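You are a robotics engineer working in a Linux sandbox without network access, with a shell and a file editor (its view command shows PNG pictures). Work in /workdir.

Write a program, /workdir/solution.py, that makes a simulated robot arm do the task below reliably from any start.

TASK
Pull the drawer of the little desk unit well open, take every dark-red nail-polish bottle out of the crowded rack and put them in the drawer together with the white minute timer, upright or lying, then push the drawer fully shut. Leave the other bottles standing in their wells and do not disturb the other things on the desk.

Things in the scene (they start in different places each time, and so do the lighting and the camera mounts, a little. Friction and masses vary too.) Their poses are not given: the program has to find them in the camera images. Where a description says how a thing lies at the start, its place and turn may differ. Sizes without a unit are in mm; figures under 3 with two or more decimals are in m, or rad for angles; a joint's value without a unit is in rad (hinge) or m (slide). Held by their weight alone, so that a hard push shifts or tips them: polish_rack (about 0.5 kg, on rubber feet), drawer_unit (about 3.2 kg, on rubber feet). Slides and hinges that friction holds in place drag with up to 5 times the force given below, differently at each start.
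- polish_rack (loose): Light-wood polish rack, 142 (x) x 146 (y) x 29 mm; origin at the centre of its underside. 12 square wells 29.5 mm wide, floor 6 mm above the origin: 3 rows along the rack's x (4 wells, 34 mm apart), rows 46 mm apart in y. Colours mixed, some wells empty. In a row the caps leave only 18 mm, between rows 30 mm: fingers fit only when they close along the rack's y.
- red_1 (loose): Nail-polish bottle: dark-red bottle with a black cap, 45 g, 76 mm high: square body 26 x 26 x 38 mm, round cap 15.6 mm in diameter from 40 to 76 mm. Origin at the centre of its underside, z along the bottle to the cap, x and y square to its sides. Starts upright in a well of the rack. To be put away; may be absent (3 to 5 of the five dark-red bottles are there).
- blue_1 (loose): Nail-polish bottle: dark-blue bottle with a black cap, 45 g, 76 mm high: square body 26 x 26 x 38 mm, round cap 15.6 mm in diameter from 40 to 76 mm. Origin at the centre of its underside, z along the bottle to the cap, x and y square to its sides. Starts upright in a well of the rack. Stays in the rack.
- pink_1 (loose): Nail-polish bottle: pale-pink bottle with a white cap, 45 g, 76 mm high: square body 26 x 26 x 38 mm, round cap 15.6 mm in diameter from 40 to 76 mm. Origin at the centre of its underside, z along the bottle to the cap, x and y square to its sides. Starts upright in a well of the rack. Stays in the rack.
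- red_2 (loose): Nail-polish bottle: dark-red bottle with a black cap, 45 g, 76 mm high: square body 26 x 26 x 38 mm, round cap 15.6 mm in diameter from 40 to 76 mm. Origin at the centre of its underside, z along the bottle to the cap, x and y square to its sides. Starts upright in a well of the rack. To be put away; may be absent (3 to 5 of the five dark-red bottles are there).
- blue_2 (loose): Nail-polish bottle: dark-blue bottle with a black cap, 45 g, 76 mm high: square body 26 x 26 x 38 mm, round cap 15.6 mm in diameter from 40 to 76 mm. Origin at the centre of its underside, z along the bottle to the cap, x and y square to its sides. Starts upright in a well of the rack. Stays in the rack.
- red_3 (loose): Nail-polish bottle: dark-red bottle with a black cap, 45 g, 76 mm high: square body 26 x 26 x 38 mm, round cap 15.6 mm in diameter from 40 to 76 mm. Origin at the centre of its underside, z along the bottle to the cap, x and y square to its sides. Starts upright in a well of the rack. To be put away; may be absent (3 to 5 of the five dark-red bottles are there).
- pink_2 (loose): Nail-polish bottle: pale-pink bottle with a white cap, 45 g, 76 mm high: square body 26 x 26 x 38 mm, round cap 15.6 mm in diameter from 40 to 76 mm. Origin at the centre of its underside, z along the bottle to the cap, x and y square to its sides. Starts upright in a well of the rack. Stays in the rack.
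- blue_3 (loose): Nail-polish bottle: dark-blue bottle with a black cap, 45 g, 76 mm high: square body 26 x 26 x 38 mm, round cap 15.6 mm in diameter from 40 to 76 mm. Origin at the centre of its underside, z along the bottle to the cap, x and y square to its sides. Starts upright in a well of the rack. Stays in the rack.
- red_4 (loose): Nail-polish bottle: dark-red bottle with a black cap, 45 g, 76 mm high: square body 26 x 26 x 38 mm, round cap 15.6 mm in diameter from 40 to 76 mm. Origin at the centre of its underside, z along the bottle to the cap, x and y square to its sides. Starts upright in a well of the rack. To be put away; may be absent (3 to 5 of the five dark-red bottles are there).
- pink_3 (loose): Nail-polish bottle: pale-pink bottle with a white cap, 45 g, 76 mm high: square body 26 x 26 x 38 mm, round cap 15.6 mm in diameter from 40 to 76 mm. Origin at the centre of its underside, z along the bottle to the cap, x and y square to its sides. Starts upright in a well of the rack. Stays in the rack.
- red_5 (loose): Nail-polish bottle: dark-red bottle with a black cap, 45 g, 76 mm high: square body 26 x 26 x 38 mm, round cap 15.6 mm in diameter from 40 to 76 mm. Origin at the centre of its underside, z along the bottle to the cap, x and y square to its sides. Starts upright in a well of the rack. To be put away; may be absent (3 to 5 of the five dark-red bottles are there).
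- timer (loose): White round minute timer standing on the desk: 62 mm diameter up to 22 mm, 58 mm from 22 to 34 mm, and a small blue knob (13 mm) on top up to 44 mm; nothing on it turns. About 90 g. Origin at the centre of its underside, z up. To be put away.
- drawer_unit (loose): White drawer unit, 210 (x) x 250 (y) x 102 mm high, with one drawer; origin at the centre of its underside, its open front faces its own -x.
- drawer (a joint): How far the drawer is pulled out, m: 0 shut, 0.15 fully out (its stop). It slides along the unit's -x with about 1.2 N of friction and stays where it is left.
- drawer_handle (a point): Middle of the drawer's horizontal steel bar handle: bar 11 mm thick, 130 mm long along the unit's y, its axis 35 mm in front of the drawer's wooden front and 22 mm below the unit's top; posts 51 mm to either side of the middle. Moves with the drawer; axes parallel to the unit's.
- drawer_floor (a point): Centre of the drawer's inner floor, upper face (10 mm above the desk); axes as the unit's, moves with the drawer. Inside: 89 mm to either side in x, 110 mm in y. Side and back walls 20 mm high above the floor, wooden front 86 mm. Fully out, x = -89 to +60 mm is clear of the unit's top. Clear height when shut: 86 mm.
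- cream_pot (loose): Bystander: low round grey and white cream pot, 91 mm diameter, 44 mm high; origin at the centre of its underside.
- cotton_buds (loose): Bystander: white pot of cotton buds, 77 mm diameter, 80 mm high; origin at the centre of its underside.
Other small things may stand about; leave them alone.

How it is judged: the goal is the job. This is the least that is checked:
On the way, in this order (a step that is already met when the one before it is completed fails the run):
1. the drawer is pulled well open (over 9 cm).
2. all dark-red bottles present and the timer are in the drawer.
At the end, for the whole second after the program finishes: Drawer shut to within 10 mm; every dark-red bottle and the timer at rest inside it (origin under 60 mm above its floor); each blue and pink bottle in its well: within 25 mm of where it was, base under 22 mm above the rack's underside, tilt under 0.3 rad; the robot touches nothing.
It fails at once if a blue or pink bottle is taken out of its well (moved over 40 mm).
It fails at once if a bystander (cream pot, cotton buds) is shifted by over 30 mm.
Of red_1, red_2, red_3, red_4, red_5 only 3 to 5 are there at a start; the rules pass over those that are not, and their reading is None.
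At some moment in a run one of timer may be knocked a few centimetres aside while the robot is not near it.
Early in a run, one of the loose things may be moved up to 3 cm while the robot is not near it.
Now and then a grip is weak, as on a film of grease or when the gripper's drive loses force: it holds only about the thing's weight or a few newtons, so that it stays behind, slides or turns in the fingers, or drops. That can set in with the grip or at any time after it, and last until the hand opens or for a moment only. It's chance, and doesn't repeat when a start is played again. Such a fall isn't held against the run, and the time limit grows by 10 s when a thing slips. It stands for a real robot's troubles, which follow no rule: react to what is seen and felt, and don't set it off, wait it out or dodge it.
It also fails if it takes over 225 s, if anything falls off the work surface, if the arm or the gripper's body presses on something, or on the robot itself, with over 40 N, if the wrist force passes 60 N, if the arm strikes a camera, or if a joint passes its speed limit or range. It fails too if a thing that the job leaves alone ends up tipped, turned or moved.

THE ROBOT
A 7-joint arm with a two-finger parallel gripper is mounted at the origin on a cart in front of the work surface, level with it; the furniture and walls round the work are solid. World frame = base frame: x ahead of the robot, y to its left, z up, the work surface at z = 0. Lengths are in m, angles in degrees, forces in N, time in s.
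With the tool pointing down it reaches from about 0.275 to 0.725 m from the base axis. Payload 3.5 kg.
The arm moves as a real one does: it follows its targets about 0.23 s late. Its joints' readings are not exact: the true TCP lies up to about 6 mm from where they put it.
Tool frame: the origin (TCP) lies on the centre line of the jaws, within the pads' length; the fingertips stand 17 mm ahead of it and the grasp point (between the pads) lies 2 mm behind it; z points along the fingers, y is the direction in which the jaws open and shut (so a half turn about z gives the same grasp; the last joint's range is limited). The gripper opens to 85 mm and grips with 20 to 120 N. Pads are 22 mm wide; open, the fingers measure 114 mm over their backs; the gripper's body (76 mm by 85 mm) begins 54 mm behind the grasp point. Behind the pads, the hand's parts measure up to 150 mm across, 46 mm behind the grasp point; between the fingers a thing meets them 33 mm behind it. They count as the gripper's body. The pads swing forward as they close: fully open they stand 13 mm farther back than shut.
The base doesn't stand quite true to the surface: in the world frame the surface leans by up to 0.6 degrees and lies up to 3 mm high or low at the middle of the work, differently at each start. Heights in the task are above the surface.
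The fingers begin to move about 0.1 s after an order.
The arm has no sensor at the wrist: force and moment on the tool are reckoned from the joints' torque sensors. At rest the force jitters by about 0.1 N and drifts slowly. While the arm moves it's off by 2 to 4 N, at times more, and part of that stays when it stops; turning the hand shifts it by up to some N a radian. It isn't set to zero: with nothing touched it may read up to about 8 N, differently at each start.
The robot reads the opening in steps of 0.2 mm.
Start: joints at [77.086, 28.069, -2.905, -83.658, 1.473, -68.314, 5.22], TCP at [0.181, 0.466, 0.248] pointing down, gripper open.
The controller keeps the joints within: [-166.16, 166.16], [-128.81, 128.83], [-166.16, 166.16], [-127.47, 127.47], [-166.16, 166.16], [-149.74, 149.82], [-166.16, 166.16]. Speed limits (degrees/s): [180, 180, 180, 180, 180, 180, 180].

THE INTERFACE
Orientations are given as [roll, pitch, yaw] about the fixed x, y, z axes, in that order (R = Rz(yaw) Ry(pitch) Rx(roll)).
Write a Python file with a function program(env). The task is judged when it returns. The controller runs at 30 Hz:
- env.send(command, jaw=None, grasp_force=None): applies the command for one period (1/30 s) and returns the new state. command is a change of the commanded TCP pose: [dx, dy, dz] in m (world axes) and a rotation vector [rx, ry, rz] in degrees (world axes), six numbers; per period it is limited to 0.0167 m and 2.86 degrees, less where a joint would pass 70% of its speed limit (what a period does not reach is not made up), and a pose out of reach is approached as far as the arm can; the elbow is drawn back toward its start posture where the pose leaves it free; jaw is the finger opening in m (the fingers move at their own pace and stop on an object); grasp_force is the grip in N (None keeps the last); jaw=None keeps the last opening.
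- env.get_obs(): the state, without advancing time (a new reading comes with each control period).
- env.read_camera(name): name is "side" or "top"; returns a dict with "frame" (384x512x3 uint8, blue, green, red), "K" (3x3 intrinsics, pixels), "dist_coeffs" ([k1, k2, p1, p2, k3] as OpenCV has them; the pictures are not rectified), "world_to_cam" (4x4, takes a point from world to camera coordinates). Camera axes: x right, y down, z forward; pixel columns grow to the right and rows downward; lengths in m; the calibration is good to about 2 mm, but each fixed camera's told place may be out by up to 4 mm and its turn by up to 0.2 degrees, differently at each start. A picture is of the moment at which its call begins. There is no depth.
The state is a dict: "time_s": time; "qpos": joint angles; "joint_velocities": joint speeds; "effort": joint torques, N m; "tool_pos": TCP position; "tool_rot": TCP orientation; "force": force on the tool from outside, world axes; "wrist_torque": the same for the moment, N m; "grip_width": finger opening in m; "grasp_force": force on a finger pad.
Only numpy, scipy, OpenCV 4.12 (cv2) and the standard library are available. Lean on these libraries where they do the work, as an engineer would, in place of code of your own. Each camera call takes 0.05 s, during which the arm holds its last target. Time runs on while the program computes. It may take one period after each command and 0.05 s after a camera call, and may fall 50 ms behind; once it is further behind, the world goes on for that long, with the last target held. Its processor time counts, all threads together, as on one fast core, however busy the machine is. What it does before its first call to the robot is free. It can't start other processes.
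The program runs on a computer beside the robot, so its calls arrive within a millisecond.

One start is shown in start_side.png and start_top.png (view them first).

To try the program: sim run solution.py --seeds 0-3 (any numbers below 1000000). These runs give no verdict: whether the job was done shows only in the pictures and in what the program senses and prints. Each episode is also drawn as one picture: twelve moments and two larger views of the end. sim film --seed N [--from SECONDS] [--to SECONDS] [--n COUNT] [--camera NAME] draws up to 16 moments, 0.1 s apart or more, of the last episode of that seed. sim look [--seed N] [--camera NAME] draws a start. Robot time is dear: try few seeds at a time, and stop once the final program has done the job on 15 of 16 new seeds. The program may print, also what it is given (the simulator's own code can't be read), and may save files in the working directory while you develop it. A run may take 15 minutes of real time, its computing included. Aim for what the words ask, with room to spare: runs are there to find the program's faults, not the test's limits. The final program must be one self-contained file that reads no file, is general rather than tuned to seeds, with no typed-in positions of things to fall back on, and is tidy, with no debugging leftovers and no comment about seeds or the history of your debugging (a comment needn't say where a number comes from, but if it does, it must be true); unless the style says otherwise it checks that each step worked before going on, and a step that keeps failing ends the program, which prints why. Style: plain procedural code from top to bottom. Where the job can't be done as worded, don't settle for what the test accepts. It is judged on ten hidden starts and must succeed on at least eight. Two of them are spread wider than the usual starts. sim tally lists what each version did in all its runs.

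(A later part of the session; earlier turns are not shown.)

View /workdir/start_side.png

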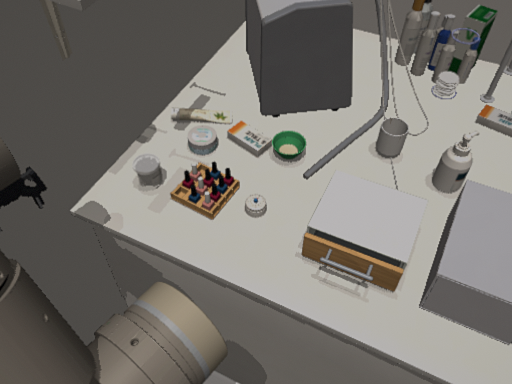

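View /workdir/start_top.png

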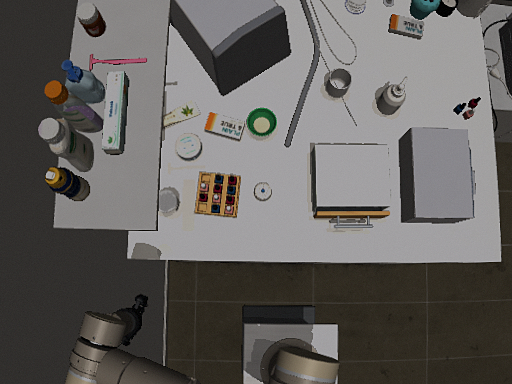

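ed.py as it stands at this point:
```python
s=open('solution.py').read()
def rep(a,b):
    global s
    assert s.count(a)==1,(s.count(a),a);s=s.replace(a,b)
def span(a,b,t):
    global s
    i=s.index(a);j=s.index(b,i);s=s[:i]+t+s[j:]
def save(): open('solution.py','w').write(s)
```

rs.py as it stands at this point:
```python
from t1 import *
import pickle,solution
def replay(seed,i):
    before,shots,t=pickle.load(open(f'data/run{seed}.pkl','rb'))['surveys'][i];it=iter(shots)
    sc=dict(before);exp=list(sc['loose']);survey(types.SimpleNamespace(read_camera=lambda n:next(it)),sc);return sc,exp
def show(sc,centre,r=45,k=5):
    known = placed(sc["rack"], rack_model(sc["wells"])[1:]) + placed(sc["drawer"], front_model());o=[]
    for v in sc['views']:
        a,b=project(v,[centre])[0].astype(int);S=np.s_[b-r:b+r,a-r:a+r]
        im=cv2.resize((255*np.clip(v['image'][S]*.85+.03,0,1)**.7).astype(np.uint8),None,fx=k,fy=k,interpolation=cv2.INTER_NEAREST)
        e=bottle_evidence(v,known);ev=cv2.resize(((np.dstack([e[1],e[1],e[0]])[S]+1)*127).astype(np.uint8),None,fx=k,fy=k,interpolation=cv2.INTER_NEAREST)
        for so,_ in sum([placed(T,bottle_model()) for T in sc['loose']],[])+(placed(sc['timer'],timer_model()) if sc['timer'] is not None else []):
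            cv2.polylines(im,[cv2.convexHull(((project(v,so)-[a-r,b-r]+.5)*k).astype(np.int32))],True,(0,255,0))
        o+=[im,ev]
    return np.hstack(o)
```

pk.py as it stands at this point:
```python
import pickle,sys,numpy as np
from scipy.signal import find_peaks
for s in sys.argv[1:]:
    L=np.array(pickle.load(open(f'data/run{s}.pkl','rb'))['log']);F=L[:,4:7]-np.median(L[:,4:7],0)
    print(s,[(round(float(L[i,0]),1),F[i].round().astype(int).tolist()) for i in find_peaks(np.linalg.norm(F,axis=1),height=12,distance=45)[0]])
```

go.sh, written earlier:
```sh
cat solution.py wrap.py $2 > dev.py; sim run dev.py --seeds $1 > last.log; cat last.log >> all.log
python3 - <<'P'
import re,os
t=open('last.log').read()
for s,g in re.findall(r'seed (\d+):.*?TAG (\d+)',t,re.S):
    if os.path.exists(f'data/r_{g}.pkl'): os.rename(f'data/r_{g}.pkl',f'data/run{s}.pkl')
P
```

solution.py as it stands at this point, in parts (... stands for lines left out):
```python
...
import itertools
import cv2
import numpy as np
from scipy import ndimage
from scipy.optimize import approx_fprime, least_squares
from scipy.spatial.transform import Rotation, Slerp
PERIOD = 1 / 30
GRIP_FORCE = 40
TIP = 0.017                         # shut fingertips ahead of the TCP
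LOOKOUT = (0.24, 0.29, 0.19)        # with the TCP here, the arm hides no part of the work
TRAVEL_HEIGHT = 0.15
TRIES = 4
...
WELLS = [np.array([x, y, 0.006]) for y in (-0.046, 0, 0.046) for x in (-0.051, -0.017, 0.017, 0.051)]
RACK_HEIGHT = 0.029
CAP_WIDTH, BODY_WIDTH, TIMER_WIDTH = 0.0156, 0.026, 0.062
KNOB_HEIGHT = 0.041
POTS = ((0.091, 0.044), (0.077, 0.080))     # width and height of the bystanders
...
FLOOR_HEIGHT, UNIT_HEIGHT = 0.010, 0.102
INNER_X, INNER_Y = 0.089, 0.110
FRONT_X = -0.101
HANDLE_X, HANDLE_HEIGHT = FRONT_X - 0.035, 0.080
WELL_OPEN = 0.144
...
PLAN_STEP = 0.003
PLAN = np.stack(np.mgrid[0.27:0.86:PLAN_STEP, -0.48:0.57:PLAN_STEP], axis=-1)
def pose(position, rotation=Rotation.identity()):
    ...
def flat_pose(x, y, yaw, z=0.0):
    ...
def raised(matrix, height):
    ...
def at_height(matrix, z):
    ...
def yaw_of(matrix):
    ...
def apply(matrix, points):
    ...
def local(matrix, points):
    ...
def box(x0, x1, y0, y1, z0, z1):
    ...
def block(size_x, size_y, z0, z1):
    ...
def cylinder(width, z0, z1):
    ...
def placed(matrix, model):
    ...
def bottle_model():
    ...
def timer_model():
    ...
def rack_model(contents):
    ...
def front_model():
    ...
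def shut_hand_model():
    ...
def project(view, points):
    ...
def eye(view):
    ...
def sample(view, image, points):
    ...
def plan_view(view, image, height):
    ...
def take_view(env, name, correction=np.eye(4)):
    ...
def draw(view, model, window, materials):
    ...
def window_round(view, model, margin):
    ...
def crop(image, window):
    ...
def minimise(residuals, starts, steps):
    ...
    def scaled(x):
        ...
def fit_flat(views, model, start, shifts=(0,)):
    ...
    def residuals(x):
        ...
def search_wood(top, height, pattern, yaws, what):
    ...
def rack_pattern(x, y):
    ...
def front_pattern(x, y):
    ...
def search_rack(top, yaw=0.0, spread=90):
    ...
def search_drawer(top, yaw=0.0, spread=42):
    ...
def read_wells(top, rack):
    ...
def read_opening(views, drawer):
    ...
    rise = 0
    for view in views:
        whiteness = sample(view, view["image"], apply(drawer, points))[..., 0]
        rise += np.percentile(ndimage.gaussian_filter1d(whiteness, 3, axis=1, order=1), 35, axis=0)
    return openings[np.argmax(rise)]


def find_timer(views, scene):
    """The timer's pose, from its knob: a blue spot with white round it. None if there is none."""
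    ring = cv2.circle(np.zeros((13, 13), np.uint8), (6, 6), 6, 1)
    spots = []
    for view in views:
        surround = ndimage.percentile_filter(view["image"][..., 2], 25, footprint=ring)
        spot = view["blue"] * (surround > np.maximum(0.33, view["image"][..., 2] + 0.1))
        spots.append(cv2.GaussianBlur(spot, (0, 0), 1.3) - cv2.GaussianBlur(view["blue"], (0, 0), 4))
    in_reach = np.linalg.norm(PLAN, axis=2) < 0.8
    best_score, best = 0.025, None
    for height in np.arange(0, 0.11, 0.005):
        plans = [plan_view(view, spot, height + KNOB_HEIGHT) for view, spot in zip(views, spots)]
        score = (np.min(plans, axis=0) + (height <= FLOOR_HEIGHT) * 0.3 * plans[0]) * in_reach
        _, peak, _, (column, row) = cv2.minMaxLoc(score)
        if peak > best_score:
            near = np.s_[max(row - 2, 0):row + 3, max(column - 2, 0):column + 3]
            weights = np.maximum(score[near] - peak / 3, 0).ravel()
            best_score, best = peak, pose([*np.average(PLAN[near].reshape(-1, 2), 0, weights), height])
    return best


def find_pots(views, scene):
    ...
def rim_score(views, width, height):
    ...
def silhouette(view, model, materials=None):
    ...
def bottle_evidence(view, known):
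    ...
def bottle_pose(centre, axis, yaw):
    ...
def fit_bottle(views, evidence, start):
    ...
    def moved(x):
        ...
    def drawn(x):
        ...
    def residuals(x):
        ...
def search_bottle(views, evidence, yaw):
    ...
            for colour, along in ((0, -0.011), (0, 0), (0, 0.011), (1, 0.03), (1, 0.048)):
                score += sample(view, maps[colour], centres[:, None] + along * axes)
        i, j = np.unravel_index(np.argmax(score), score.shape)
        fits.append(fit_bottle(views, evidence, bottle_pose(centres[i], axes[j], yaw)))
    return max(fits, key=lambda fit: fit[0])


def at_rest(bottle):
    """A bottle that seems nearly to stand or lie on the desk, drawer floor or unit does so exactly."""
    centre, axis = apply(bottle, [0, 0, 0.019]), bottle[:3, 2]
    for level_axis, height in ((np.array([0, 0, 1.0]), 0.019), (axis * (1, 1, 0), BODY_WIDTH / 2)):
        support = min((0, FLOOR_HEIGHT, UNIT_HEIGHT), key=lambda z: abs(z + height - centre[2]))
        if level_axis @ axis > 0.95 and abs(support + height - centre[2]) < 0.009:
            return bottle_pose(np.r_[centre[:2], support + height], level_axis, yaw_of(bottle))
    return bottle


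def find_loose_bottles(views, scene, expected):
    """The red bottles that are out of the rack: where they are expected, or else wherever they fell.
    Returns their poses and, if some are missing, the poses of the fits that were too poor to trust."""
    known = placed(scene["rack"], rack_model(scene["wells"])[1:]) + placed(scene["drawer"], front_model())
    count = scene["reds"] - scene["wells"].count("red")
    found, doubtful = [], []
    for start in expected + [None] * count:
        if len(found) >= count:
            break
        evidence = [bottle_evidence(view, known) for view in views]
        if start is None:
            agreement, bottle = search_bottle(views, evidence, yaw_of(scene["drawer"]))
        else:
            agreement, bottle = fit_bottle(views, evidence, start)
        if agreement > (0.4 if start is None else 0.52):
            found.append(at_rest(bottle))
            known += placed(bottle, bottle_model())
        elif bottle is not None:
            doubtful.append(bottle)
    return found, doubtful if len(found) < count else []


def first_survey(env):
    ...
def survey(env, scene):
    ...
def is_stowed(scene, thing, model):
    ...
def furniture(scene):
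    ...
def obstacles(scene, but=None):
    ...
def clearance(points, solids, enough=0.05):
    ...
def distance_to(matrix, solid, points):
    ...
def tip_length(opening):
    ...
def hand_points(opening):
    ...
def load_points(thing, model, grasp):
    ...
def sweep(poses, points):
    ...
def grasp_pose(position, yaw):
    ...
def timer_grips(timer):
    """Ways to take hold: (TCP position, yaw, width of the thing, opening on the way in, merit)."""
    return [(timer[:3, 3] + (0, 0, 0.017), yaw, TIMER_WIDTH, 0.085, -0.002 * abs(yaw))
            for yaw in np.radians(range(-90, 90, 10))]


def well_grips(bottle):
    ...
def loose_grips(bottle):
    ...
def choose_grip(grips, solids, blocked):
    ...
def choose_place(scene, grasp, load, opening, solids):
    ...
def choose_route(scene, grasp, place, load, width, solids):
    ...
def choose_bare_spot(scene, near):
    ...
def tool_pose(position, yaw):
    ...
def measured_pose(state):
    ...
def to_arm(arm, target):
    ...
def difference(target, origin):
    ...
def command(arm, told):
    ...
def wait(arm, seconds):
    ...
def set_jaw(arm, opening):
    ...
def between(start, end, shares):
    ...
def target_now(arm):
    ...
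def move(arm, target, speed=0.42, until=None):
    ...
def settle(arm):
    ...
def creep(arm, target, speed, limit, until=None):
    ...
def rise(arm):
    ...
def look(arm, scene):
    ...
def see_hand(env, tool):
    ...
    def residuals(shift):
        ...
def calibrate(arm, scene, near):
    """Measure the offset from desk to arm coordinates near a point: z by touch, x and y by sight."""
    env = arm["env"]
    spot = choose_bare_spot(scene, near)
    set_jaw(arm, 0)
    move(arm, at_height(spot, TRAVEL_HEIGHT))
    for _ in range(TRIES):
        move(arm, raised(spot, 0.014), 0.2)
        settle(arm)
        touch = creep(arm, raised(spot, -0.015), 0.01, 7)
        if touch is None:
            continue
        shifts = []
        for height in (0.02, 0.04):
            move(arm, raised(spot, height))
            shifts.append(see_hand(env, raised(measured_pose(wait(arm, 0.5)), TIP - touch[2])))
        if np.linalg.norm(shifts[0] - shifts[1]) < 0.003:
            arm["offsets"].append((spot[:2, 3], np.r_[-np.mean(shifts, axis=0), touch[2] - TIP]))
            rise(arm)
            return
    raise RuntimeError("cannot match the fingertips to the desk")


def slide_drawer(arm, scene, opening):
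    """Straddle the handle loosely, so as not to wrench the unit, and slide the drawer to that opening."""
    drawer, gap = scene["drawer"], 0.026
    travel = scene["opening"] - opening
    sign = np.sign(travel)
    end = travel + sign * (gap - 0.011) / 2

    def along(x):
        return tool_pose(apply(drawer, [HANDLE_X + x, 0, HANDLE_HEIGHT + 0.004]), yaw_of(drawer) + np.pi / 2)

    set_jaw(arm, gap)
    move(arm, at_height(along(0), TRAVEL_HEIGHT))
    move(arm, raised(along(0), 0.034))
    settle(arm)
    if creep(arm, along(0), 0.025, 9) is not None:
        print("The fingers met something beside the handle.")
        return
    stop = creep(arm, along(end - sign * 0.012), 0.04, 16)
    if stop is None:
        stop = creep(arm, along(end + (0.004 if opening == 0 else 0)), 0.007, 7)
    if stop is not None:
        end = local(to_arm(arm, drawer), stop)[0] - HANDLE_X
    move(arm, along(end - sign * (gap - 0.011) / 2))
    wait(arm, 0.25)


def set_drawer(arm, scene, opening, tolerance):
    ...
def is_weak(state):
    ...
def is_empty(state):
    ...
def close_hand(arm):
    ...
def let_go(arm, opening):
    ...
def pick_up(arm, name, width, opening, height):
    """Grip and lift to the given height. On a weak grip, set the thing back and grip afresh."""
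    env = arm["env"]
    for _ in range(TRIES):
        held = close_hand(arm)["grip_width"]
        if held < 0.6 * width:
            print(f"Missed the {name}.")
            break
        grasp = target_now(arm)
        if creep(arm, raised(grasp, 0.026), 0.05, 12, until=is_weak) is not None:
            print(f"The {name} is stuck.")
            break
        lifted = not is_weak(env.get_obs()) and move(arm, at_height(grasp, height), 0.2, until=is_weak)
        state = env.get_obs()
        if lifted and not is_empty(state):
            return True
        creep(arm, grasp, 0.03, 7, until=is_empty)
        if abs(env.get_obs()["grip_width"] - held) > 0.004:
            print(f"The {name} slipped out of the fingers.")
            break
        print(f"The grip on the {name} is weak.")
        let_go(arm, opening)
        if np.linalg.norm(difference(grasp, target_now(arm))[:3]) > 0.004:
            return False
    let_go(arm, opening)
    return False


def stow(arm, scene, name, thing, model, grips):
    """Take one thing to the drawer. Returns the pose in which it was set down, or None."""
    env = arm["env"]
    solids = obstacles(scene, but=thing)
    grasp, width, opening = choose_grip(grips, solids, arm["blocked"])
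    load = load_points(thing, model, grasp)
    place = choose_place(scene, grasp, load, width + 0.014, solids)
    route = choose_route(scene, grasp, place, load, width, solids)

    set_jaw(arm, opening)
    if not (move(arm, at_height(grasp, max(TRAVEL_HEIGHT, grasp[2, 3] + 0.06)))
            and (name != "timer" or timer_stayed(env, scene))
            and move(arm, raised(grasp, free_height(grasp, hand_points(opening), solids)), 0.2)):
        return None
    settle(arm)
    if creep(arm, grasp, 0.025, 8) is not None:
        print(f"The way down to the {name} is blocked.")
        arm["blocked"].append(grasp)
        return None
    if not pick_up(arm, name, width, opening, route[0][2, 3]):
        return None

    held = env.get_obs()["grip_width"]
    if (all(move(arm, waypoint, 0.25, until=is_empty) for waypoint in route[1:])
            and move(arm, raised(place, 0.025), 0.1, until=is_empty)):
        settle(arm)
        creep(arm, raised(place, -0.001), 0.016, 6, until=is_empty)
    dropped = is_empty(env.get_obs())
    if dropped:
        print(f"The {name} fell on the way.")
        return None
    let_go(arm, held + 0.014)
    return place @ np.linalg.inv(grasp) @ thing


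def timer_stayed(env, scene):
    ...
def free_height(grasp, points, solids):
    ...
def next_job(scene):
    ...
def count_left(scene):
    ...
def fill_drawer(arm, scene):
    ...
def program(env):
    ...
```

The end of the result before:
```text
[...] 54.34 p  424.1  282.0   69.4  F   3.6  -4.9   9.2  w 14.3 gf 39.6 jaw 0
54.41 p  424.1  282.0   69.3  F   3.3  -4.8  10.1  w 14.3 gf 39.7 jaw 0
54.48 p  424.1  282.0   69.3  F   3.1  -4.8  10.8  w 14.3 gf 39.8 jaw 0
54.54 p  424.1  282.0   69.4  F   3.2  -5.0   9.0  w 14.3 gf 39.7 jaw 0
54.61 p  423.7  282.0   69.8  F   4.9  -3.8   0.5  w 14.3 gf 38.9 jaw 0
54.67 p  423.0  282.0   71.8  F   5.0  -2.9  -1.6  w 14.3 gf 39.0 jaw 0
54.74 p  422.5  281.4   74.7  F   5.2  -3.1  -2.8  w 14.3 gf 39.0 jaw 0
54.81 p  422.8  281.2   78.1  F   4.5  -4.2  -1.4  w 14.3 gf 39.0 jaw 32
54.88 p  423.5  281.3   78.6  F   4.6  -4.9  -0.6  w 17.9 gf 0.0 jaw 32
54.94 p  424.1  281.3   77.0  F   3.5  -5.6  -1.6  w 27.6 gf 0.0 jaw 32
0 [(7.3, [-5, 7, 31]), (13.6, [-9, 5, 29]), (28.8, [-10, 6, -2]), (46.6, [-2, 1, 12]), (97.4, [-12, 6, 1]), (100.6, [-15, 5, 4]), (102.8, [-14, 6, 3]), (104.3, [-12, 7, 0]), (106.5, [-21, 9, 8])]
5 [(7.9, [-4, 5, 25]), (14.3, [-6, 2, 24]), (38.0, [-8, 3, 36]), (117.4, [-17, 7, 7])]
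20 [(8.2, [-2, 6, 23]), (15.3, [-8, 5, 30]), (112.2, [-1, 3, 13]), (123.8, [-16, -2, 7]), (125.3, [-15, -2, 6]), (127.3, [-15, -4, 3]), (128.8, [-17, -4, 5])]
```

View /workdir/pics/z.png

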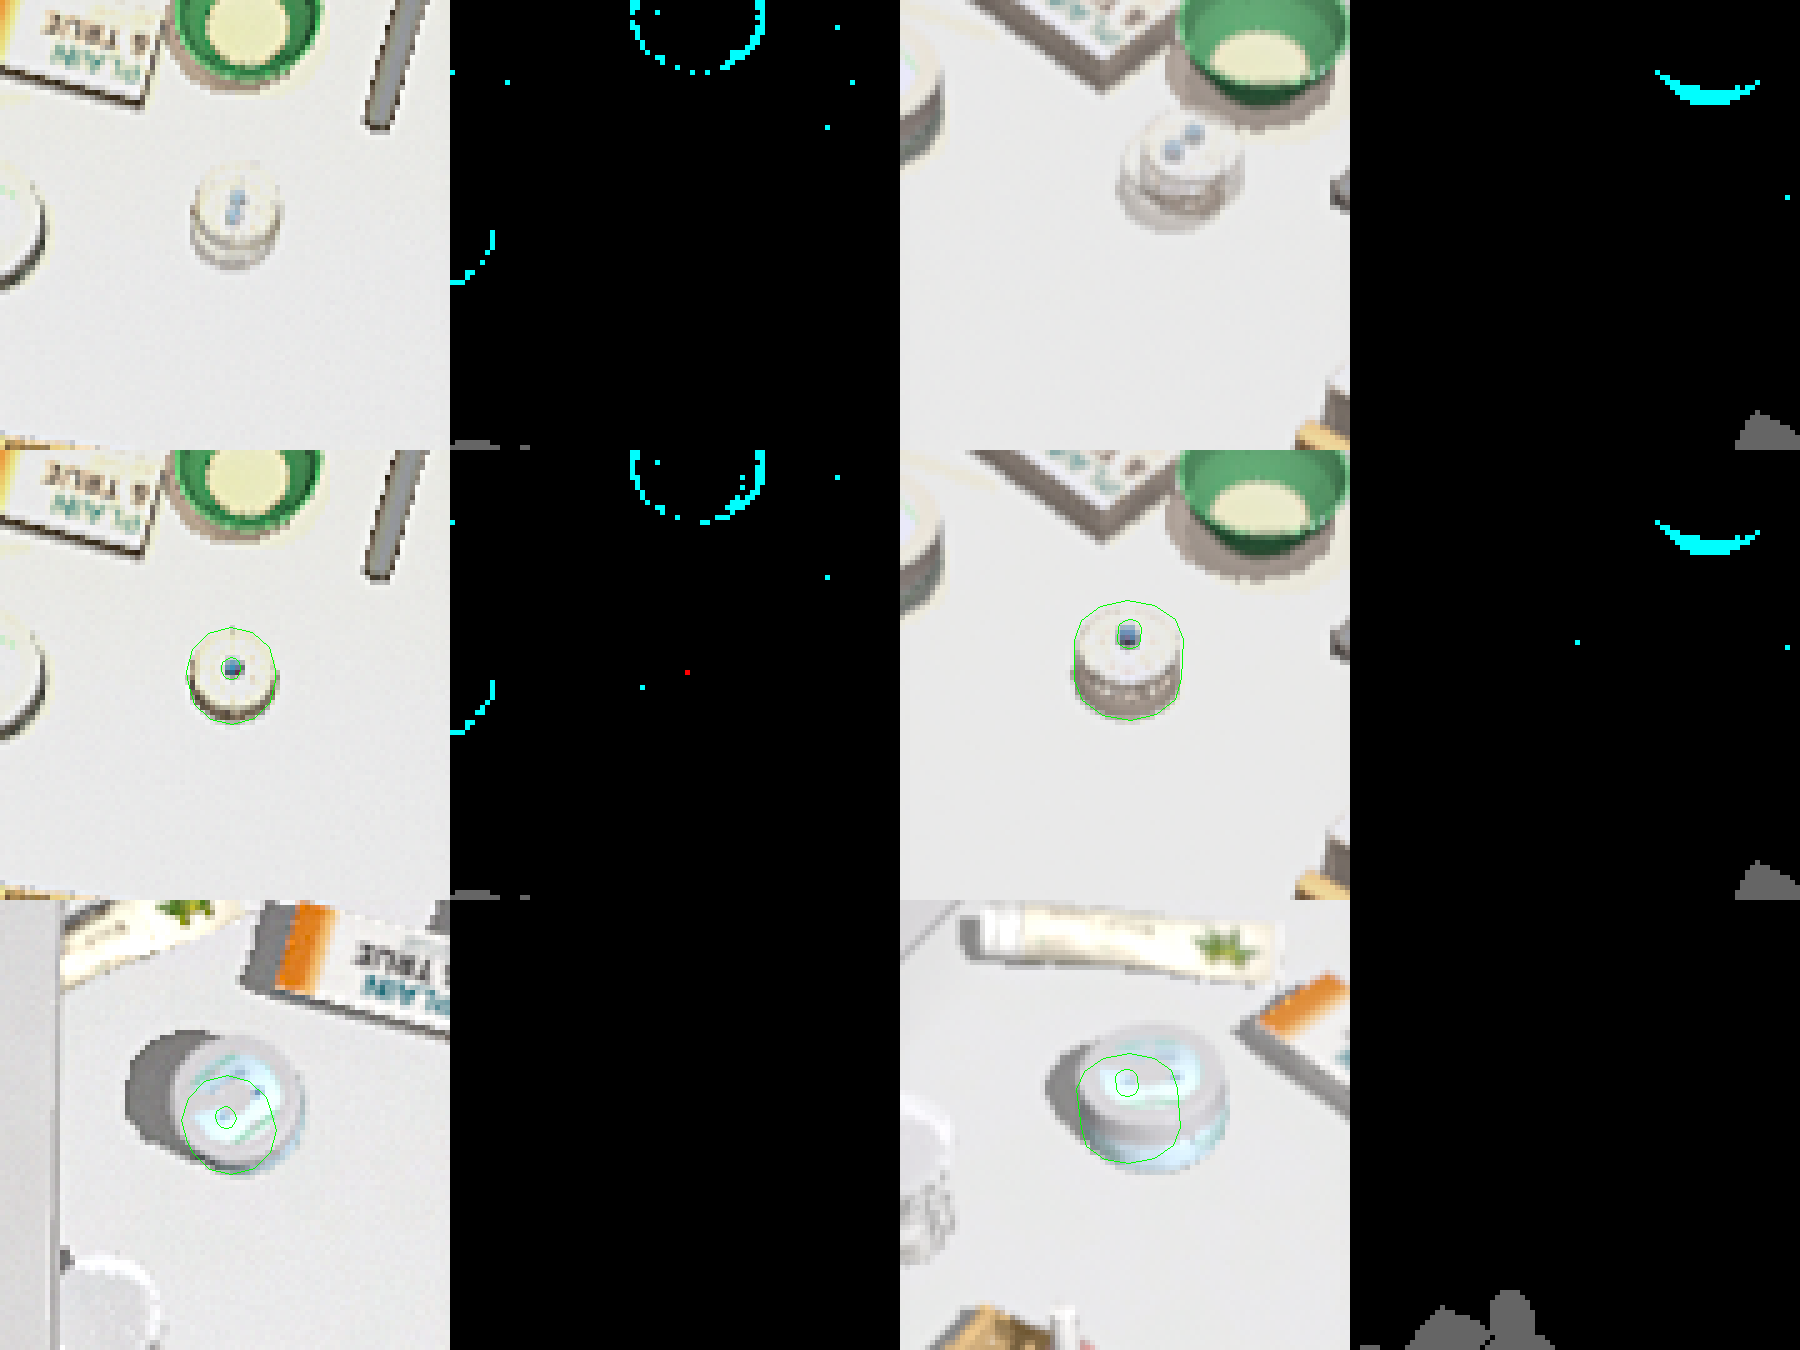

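```bash
cd /workdir; export OPENBLAS_NUM_THREADS=1; python3 - <<'E'
from ed import *
rep('''(surround > np.maximum(0.33, view["image"][..., 2] + 0.1))''','''(surround > np.maximum(0.3, 1.5 * view["image"][..., 2]))''')
rep('''def find_timer(views, scene):
    """The timer's pose, from its knob: a blue spot with white round it. None if there is none."""''','''def find_timer(views, scene):
    """The timer's pose, from its knob: a dark blue spot with white round it. None if there is none."""''')
rep('''0, weights), height])
    return best''','''0, weights), height])
    if best is not None and best[2, 3] < support_height(scene, best[:3, 3]) + 0.007:
        return at_height(best, support_height(scene, best[:3, 3]))
    return best''')
rep('''def find_timer(''','''def support_height(scene, point):
    """The height of the level surface under a point: the unit's top, the drawer's floor or the desk."""
    x, y, z = local(scene["drawer"], point)
    if z > UNIT_HEIGHT - 0.01 and abs(y) < 0.125 and x > scene["opening"] - INNER_X:
        return UNIT_HEIGHT
    return FLOOR_HEIGHT if abs(x) < INNER_X and abs(y) < INNER_Y else 0.0


def find_timer(''')
rep("def at_rest(bottle):","def at_rest(scene, bottle):");rep("at_rest(bottle))","at_rest(scene, bottle))")
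rep('''        support = min((0, FLOOR_HEIGHT, UNIT_HEIGHT), key=lambda z: abs(z + height - centre[2]))
''','')
rep('''    for level_axis, height in''','''    support = support_height(scene, centre)
    for level_axis, height in''')
rep("abs(support + height - centre[2]) < 0.009","centre[2] < support + height + 0.009")
rep("(0, 0, 0.017), yaw, TIMER_WIDTH","(0, 0, 0.022), yaw, TIMER_WIDTH")
rep("raised(place, -0.001), 0.016, 6","raised(place, -0.006), 0.016, 5")
rep("raised(spot, -0.015), 0.01, 7","raised(spot, -0.015), 0.008, 6")
rep("0.05, 12, until","0.05, 22, until")
rep('''    stop = creep(arm, along(end - sign * 0.012), 0.04, 16)
    if stop is None:
        stop = creep(arm, along(end + (0.004 if opening == 0 else 0)), 0.007, 7)''','''    free = arm["env"].get_obs()["force"]
    stop = creep(arm, along(end - sign * 0.008), 0.04, 19)
    if stop is None:
        drag = abs((arm["env"].get_obs()["force"] - free) @ drawer[:3, 0])
        stop = creep(arm, along(end + (0.004 if opening == 0 else 0)), 0.007, max(6, 15 - drag))''')
rep("(0.4 if start is None else 0.52)","(0.35 if start is None else 0.42)")
save()
E
cat > t8.py <<'E'
from rs import *
import inspect
src=inspect.getsource(solution.find_timer).replace("best_score, best = 0.025","best_score, best = 0.0001").replace("    if best is not None and","    print(round(best_score,3),end=' ')\n    if best is not None and")
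exec(src,solution.__dict__)
for s in range(24): first_survey(env_for(s))
for s in (0,5,20):
    print('\n',s,end=': ')
    for i in (-4,-3,-2,-1): replay(s,i)
print('\nfalse')
for s in range(24):
    sc=first_survey(env_for(s))
    for v in sc['views']: v['blue'][silhouette(v,placed(sc['timer'],timer_model()))]=0
    solution.find_timer(sc['views'],sc);print('|',end=' ')
E
python3 t8.py; sh go.sh 100-103; cut -c1-260 last.log; python3 pk.py 100 101 102 103
```

```text
0.178 0.229 0.273 0.236 0.222 0.182 0.221 0.208 0.186 0.154 0.157 0.214 0.221 0.232 0.264 0.23 0.235 0.183 0.223 0.231 0.261 0.174 0.156 0.249 
 0: 0.237 0.251 0.237 0.002 
 5: 0.221 0.222 0.223 0.003 
 20: 0.219 0.222 0.216 0.0 
false
0.178 0.009 | 0.229 0.008 | 0.273 0.005 | 0.236 0.008 | 0.222 0.003 | 0.182 0.004 | 0.221 0.004 | 0.208 0.004 | 0.186 0.003 | 0.154 0.003 | 0.157 0.001 | 0.214 0.011 | 0.221 0.003 | 0.232 0.004 | 0.264 0.009 | 0.23 0.004 | 0.235 0.005 | 0.183 0.005 | 0.223 0.005 | 0.231 0.006 | 0.261 0.006 | 0.174 0.002 | 0.156 0.002 | 0.249 0.011 | seed 100: ran (132.05 s, 5.25 s of it while the program computed)
  peaks (forces smoothed over 0.04 s; joint_speed as a share of its limit): {'wrist_N': 19.61, 'joint_speed': 0.7}
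  printed:
    TAG 1799217189082645561
    3.0 S rack [553.6, 210.6] -18.1 prpbrerbpbre unit [ 662.2 -126.3] 7.2 open 7.0 T [0.5, 197.6, 0.0] B []
    8.0   contact [-0.5 -0.4 16.4]
    10.5   cal [ 0.438 -0.156] [ 4.  -3.4  1.4]
    14.9   contact [-0.4 -0.4 14.7]
    17.4   cal [0.486 0.072] [ 6.  -1.6  1.1]
    19.9 S rack [553.7, 210.6] -18.0 prpbrerbpbre unit [ 662.7 -126.3] 7.2 open 7.5 T [38.0, 195.7, 0.0] B []
    34.0 S rack [553.6, 210.6] -18.1 prpbrerbpbre unit [ 662.7 -126.1] 7.1 open 145.0 T [175.1, 195.6, 0.0] B []
    46.3   contact [-0.1 -0.   6.6]
    46.8   stow timer -> [-18.0, -42.0, 10.0]
    50.9 S rack [553.6, 210.6] -18.1 prpbrerbpbre unit [ 662.6 -126.1] 7.1 open 144.0 T [-18.3, -41.9, 10.0] B []
    61.5   contact [-0.   0.2  5.3]
    62.0   stow bottle -> [-18.0, 18.0, 10.0]
    65.7 S rack [553.0, 208.8] -18.0 pepbrerbpbre unit [ 662.8 -125.4] 7.2 open 143.5 T [-18.9, -42.5, 10.0] B [[-15.9, 17.9, 10.0]]
    78.0   stow bottle -> [-54.0, 54.0, 10.0]
    81.5 S rack [552.4, 207.0] -17.4 pepbeerbpbre unit [ 662.8 -125.9] 7.1 open 143.5 T [-18.7, -42.2, 10.0] B [[-16.1, 18.2, 10.0], [-51.0, 54.2, 10.0]]
    87.3   contact [ 0.5 -0.   3.7]
    The grip on the bottle is weak.
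    95.0   contact [ 0.2 -0.  10. ]
    95.5   stow bottle -> [18.0, 60.0, 10.0]
    99.0 S rack [552.1, 205.7] -17.4 pepbeeebpbre unit [ 662.7 -126.2] 7.1 open 142.0 T [-17.0, -42.3, 10.0] B [[-15.8, 18.2, 10.0], [-51.8, 54.2, 10.0], [21.1, 61.0, 10.0]]
    111.7   contact [ 0.2 -0.   5.6]
    112.3   stow bottle -> [-54.0, 6.0, 10.0]
    115.9 S rack [551.5, 204.2] -17.5 pepbeeebpbee unit [ 663.  -126.6] 7.0 open 141.5 T [-17.3, -42.3, 10.0] B [[-16.0, 19.3, 10.0], [-52.3, 54.3, 10.0], [20.4, 60.7, 10.0], [-52.7, 6.6, 10.0]]
    130.8 S rack [551.4, 204.1] -17.4 pepbeeebpbee unit [ 662.6 -126.3] 7.1 open 1.0 T None B []
    Done: 4 bottles and the timer are in the shut drawer.
seed 101: ran (141.63 s, 6.9 s of it while the program computed)
  peaks (forces smoothed over 0.04 s; joint_speed as a share of its limit): {'wrist_N': 28.11, 'joint_speed': 0.69}
  printed:
    TAG 1799217189008252298
    3.9 S rack [467.2, 246.4] 4.4 pbrrrpprbbre unit [ 596.4 -101.7] -2.1 open 21.0 T [73.1, 186.4, 0.0] B []
    8.7   contact [-0.6 -0.4 12.5]
    11.1   cal [0.39 0.06] [ 2.9  0.7 -2.5]
    15.0   contact [-0.6 -0.4 14.9]
    17.4   cal [0.39  0.096] [ 3.3  1.  -2.6]
    19.9 S rack [467.3, 246.5] 4.4 pbrrrpprbbre unit [ 596.4 -101.7] -2.1 open 21.0 T [73.1, 186.4, 0.0] B []
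    33.6 S rack [467.2, 246.4] 4.3 pbrrrpprbbre unit [ 596.6 -101.7] -2.2 open 144.5 T [140.8, 206.4, 0.0] B []
    45.3   contact [-0.3 -0.5  4.5]
    45.9   stow timer -> [-18.0, -42.0, 10.0]
    49.4 S rack [467.3, 246.5] 4.4 pbrrrpprbbre unit [ 596.5 -101.7] -2.2 open 143.5 T [-15.8, -41.8, 10.0] B []
    61.4   stow bottle -> [-48.0, 12.0, 10.0]
    64.8 S rack [467.2, 246.3] 4.3 pberrpprbbre unit [ 597.  -101.7] -2.2 open 144.0 T [-15.9, -41.8, 10.0] B [[-45.6, 13.5, 10.0]]
    75.1   contact [-0.2 -0.1  5.4]
    75.6   stow bottle -> [18.0, 12.0, 10.0]
    79.0 S rack [467.0, 246.2] 4.2 pbeerpprbbre unit [ 596.6 -101.5] -2.1 open 142.5 T [-17.6, -41.5, 10.0] B [[-45.7, 13.9, 10.0], [21.2, 13.7, 10.0]]
    89.9   contact [-0.  -0.1  6.1]
    90.4   stow bottle -> [-12.0, 54.0, 10.0]
    93.7 S rack [467.0, 245.5] 4.6 pbeeepprbbre unit [ 596.6 -101.6] -2.2 open 141.5 T [-16.3, -41.5, 10.0] B [[-44.6, 14.5, 10.0], [22.6, 14.1, 10.0], [-7.1, 55.3, 10.0]]
    105.0   contact [-0.2 -0.3  4.4]
    105.5   stow bottle -> [-48.0, 72.0, 10.0]
    108.8 S rack [467.0, 245.5] 4.5 pbeeeppebbre unit [ 596.3 -101.7] -2.2 open 140.5 T [-16.1, -42.0, 10.0] B [[-44.5, 14.4, 10.0], [22.0, 14.2, 10.0], [-7.9, 55.6, 10.0], [-43.8, 74.1, 10.0]]
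    121.5   contact [-0.1 -0.   5.2]
    122.0   stow bottle -> [-66.0, -48.0, 10.0]
    125.6 S rack [466.9, 245.3] 4.5 pbeeeppebbee unit [ 596.5 -101.8] -2.2 open 140.5 T [-16.9, -41.6, 10.0] B [[-44.1, 14.0, 10.0], [21.3, 13.9, 10.0], [-7.7, 56.0, 10.0], [-42.7, 74.2, 10.0], [-62.1, -46.0, 10.0]]
    136.1   contact [-5.5  0.2 -0.2]
    140.3 S rack [466.9, 245.3] 4.4 pbeeeppebbee unit [ 597.1 -101.6] -2.1 open 1.5 T None B []
    Done: 5 bottles and the timer are in the shut drawer.
seed 102: ran (118.42 s, 4.89 s of it while the program computed)
  peaks (forces smoothed over 0.04 s; joint_speed as a share of its limit): {'wrist_N': 23.69, 'joint_speed': 0.7}
  printed:
    TAG 1799217188993830081
    3.2 S rack [479.7, 113.7] -7.9 eppbrbpbrree unit [ 615.8 -121.4] 1.0 open 12.0 T [64.6, 201.7, 0.0] B []
    8.6   contact [-0.5 -0.2 12.7]
    11.0   cal [ 0.39  -0.132] [ 4.9  2.9 -2.3]
    15.6   contact [-0.3  0.1 17.7]
    18.0   cal [0.618 0.192] [6.8 4.7 0.5]
    20.8 S rack [479.7, 113.7] -8.0 eppbrbpbrree unit [ 615.3 -121.4] 1.1 open 11.5 T [64.6, 201.7, 0.0] B []
    34.5 S rack [479.7, 113.7] -7.9 eppbrbpbrree unit [ 615.9 -120.8] 1.1 open 145.5 T [198.2, 201.1, 0.0] B []
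    The grip on the timer is weak.
    49.2   contact [ 1.2 -0.3  7.6]
    49.7   stow timer -> [-18.0, -42.0, 10.0]
    53.5 S rack [479.7, 113.7] -8.0 eppbrbpbrree unit [ 615.9 -120.7] 1.1 open 145.5 T [19.0, -28.0, 10.0] B []
    64.7   contact [-0.1 -0.   5. ]
    65.2   stow bottle -> [-42.0, -48.0, 10.0]
    68.7 S rack [479.1, 111.5] -7.1 eppbebpbrree unit [ 615.9 -120.7] 1.1 open 145.5 T [19.0, -28.0, 10.0] B [[-39.3, -47.9, 10.0]]
    The grip on the bottle is weak.
    The grip on the bottle is weak.
    82.8   contact [-0.3 -0.2  5.5]
    83.3   stow bottle -> [-30.0, 12.0, 10.0]
    86.8 S rack [479.0, 110.1] -6.5 eppbebpberee unit [ 615.8 -120.5] 1.1 open 145.0 T [18.6, -28.0, 10.0] B [[-39.3, -48.1, 10.0], [-28.3, 11.4, 10.0]]
    97.7   contact [-0.2 -0.1  5.5]
    98.3   stow bottle -> [12.0, 30.0, 10.0]
    101.7 S rack [478.2, 108.1] -6.6 eppbebpbeeee unit [ 616.1 -120.8] 1.1 open 145.0 T [18.6, -28.1, 10.0] B [[-39.2, -47.8, 10.0], [-28.4, 11.4, 10.0], [14.6, 29.1, 10.0]]
    117.1 S rack [478.5, 108.1] -6.4 eppbebpbeeee unit [ 616.3 -121.4] 1.0 open 2.0 T None B []
    Done: 3 bottles and the timer are in the shut drawer.
seed 103: ran (135.74 s, 5.34 s of it while the program computed)
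  peaks (forces smoothed over 0.04 s; joint_speed as a share of its limit): {'wrist_N': 20.73, 'joint_speed': 0.69}
  printed:
    TAG 1799217189089329062
    3.5 S rack [496.3, 299.3] 14.8 pbbrrerprpbe unit [ 692.2 -152.4] 2.8 open 3.5 T [-51.8, 335.7, 0.0] B []
    9.0   contact [-0.4 -0.2 13.2]
    11.5   cal [ 0.462 -0.168] [  6.4 -10.   -1.8]
    16.3   contact [ 0.9  0.6 14.8]
    18.7   cal [0.39 0.18] [ 8.3 -8.2 -2. ]
    21.0 S rack [496.4, 299.4] 14.8 pbbrrerprpbe unit [ 692.3 -152.4] 2.8 open 3.5 T [-51.7, 335.7, 0.0] B []
    34.9 S rack [496.2, 299.3] 14.7 pbbrrerprpbe unit [ 692.8 -152.2] 2.8 open 146.0 T [82.6, 385.8, 0.0] B []
    The grip on the timer is weak.
    49.7   contact [-0.5  0.1  5.6]
    50.3   stow timer -> [-18.0, -42.0, 10.0]
    54.4 S rack [496.2, 299.3] 14.7 pbbrrerprpbe unit [ 692.8 -152.2] 2.8 open 146.0 T [-17.4, -41.6, 10.0] B []
    66.5   contact [-0.2 -0.2  4.4]
    67.1   stow bottle -> [-18.0, 18.0, 10.0]
    70.8 S rack [496.2, 299.4] 14.8 pbbererprpbe unit [ 692.5 -152.2] 2.8 open 145.5 T [-17.4, -41.8, 10.0] B [[-15.8, 17.8, 10.0]]
    82.9   contact [-0.1  0.   5.4]
    83.4   stow bottle -> [24.0, 6.0, 10.0]
    87.3 S rack [496.0, 299.1] 14.7 pbbeeerprpbe unit [ 692.5 -152.2] 2.8 open 145.5 T [-17.5, -41.7, 10.0] B [[-16.6, 17.2, 10.0], [27.4, 6.8, 10.0]]
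    99.3   contact [-0.  -0.4  4.1]
    99.8   stow bottle -> [-54.0, 54.0, 10.0]
    103.2 S rack [495.9, 299.2] 14.8 pbbeeeeprpbe unit [ 692.5 -152.4] 2.8 open 145.0 T [-17.3, -41.5, 10.0] B [[-16.6, 17.4, 10.0], [26.9, 6.9, 10.0], [-51.9, 54.1, 10.0]]
    115.2   contact [ 0.1 -0.   5.2]
    115.8   stow bottle -> [12.0, 66.0, 10.0]
    119.5 S rack [495.7, 298.8] 14.8 pbbeeeepepbe unit [ 692.8 -152.3] 2.8 open 145.0 T [-17.5, -41.7, 10.0] B [[-15.6, 17.4, 10.0], [27.5, 6.6, 10.0], [-52.5, 54.0, 10.0], [16.4, 65.5, 10.0]]
    130.1   contact [-3.9 -0.5 -0.2]
    134.4 S rack [495.7, 298.8] 14.8 pbbeeeepepbe unit [ 693.2 -152.2] 2.8 open 1.5 T None B []
    Done: 4 bottles and the timer are in the shut drawer.
seed 100 drawn, picture: /workdir/pics/film_45_100.png
seed 101 drawn, picture: /workdir/pics/film_45_101.png
seed 102 drawn, picture: /workdir/pics/film_45_102.png
seed 103 drawn, picture: /workdir/pics/film_45_103.png
4 run
100 [(8.2, [-2, 3, 19]), (15.0, [-6, 1, 20]), (46.4, [-3, 6, 22]), (61.5, [-3, 4, 21]), (87.3, [-5, 0, 20]), (95.1, [-2, 4, 20]), (111.8, [-2, 5, 20])]
101 [(8.8, [-5, 3, 28]), (15.1, [-6, 3, 27]), (38.9, [-3, 2, 14]), (45.4, [-2, 5, 29]), (75.2, [-2, 3, 27]), (90.0, [0, 4, 25]), (105.0, [-1, 1, 23]), (121.5, [-1, 4, 20]), (136.1, [-22, 1, 14])]
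102 [(8.7, [-2, 3, 23]), (15.8, [-6, -1, 17]), (49.2, [-3, 5, 26]), (64.7, [-4, 3, 24]), (82.9, [-3, 4, 27]), (97.8, [-3, 4, 26]), (112.9, [-15, 5, 9])]
103 [(9.2, [-3, 2, 18]), (16.4, [-4, 0, 22]), (49.8, [-3, 2, 17]), (66.6, [-3, 3, 19]), (82.9, [-2, 2, 15]), (99.3, [-4, 2, 21]), (115.3, [-2, 3, 20]), (130.2, [-16, 7, 9])]
```

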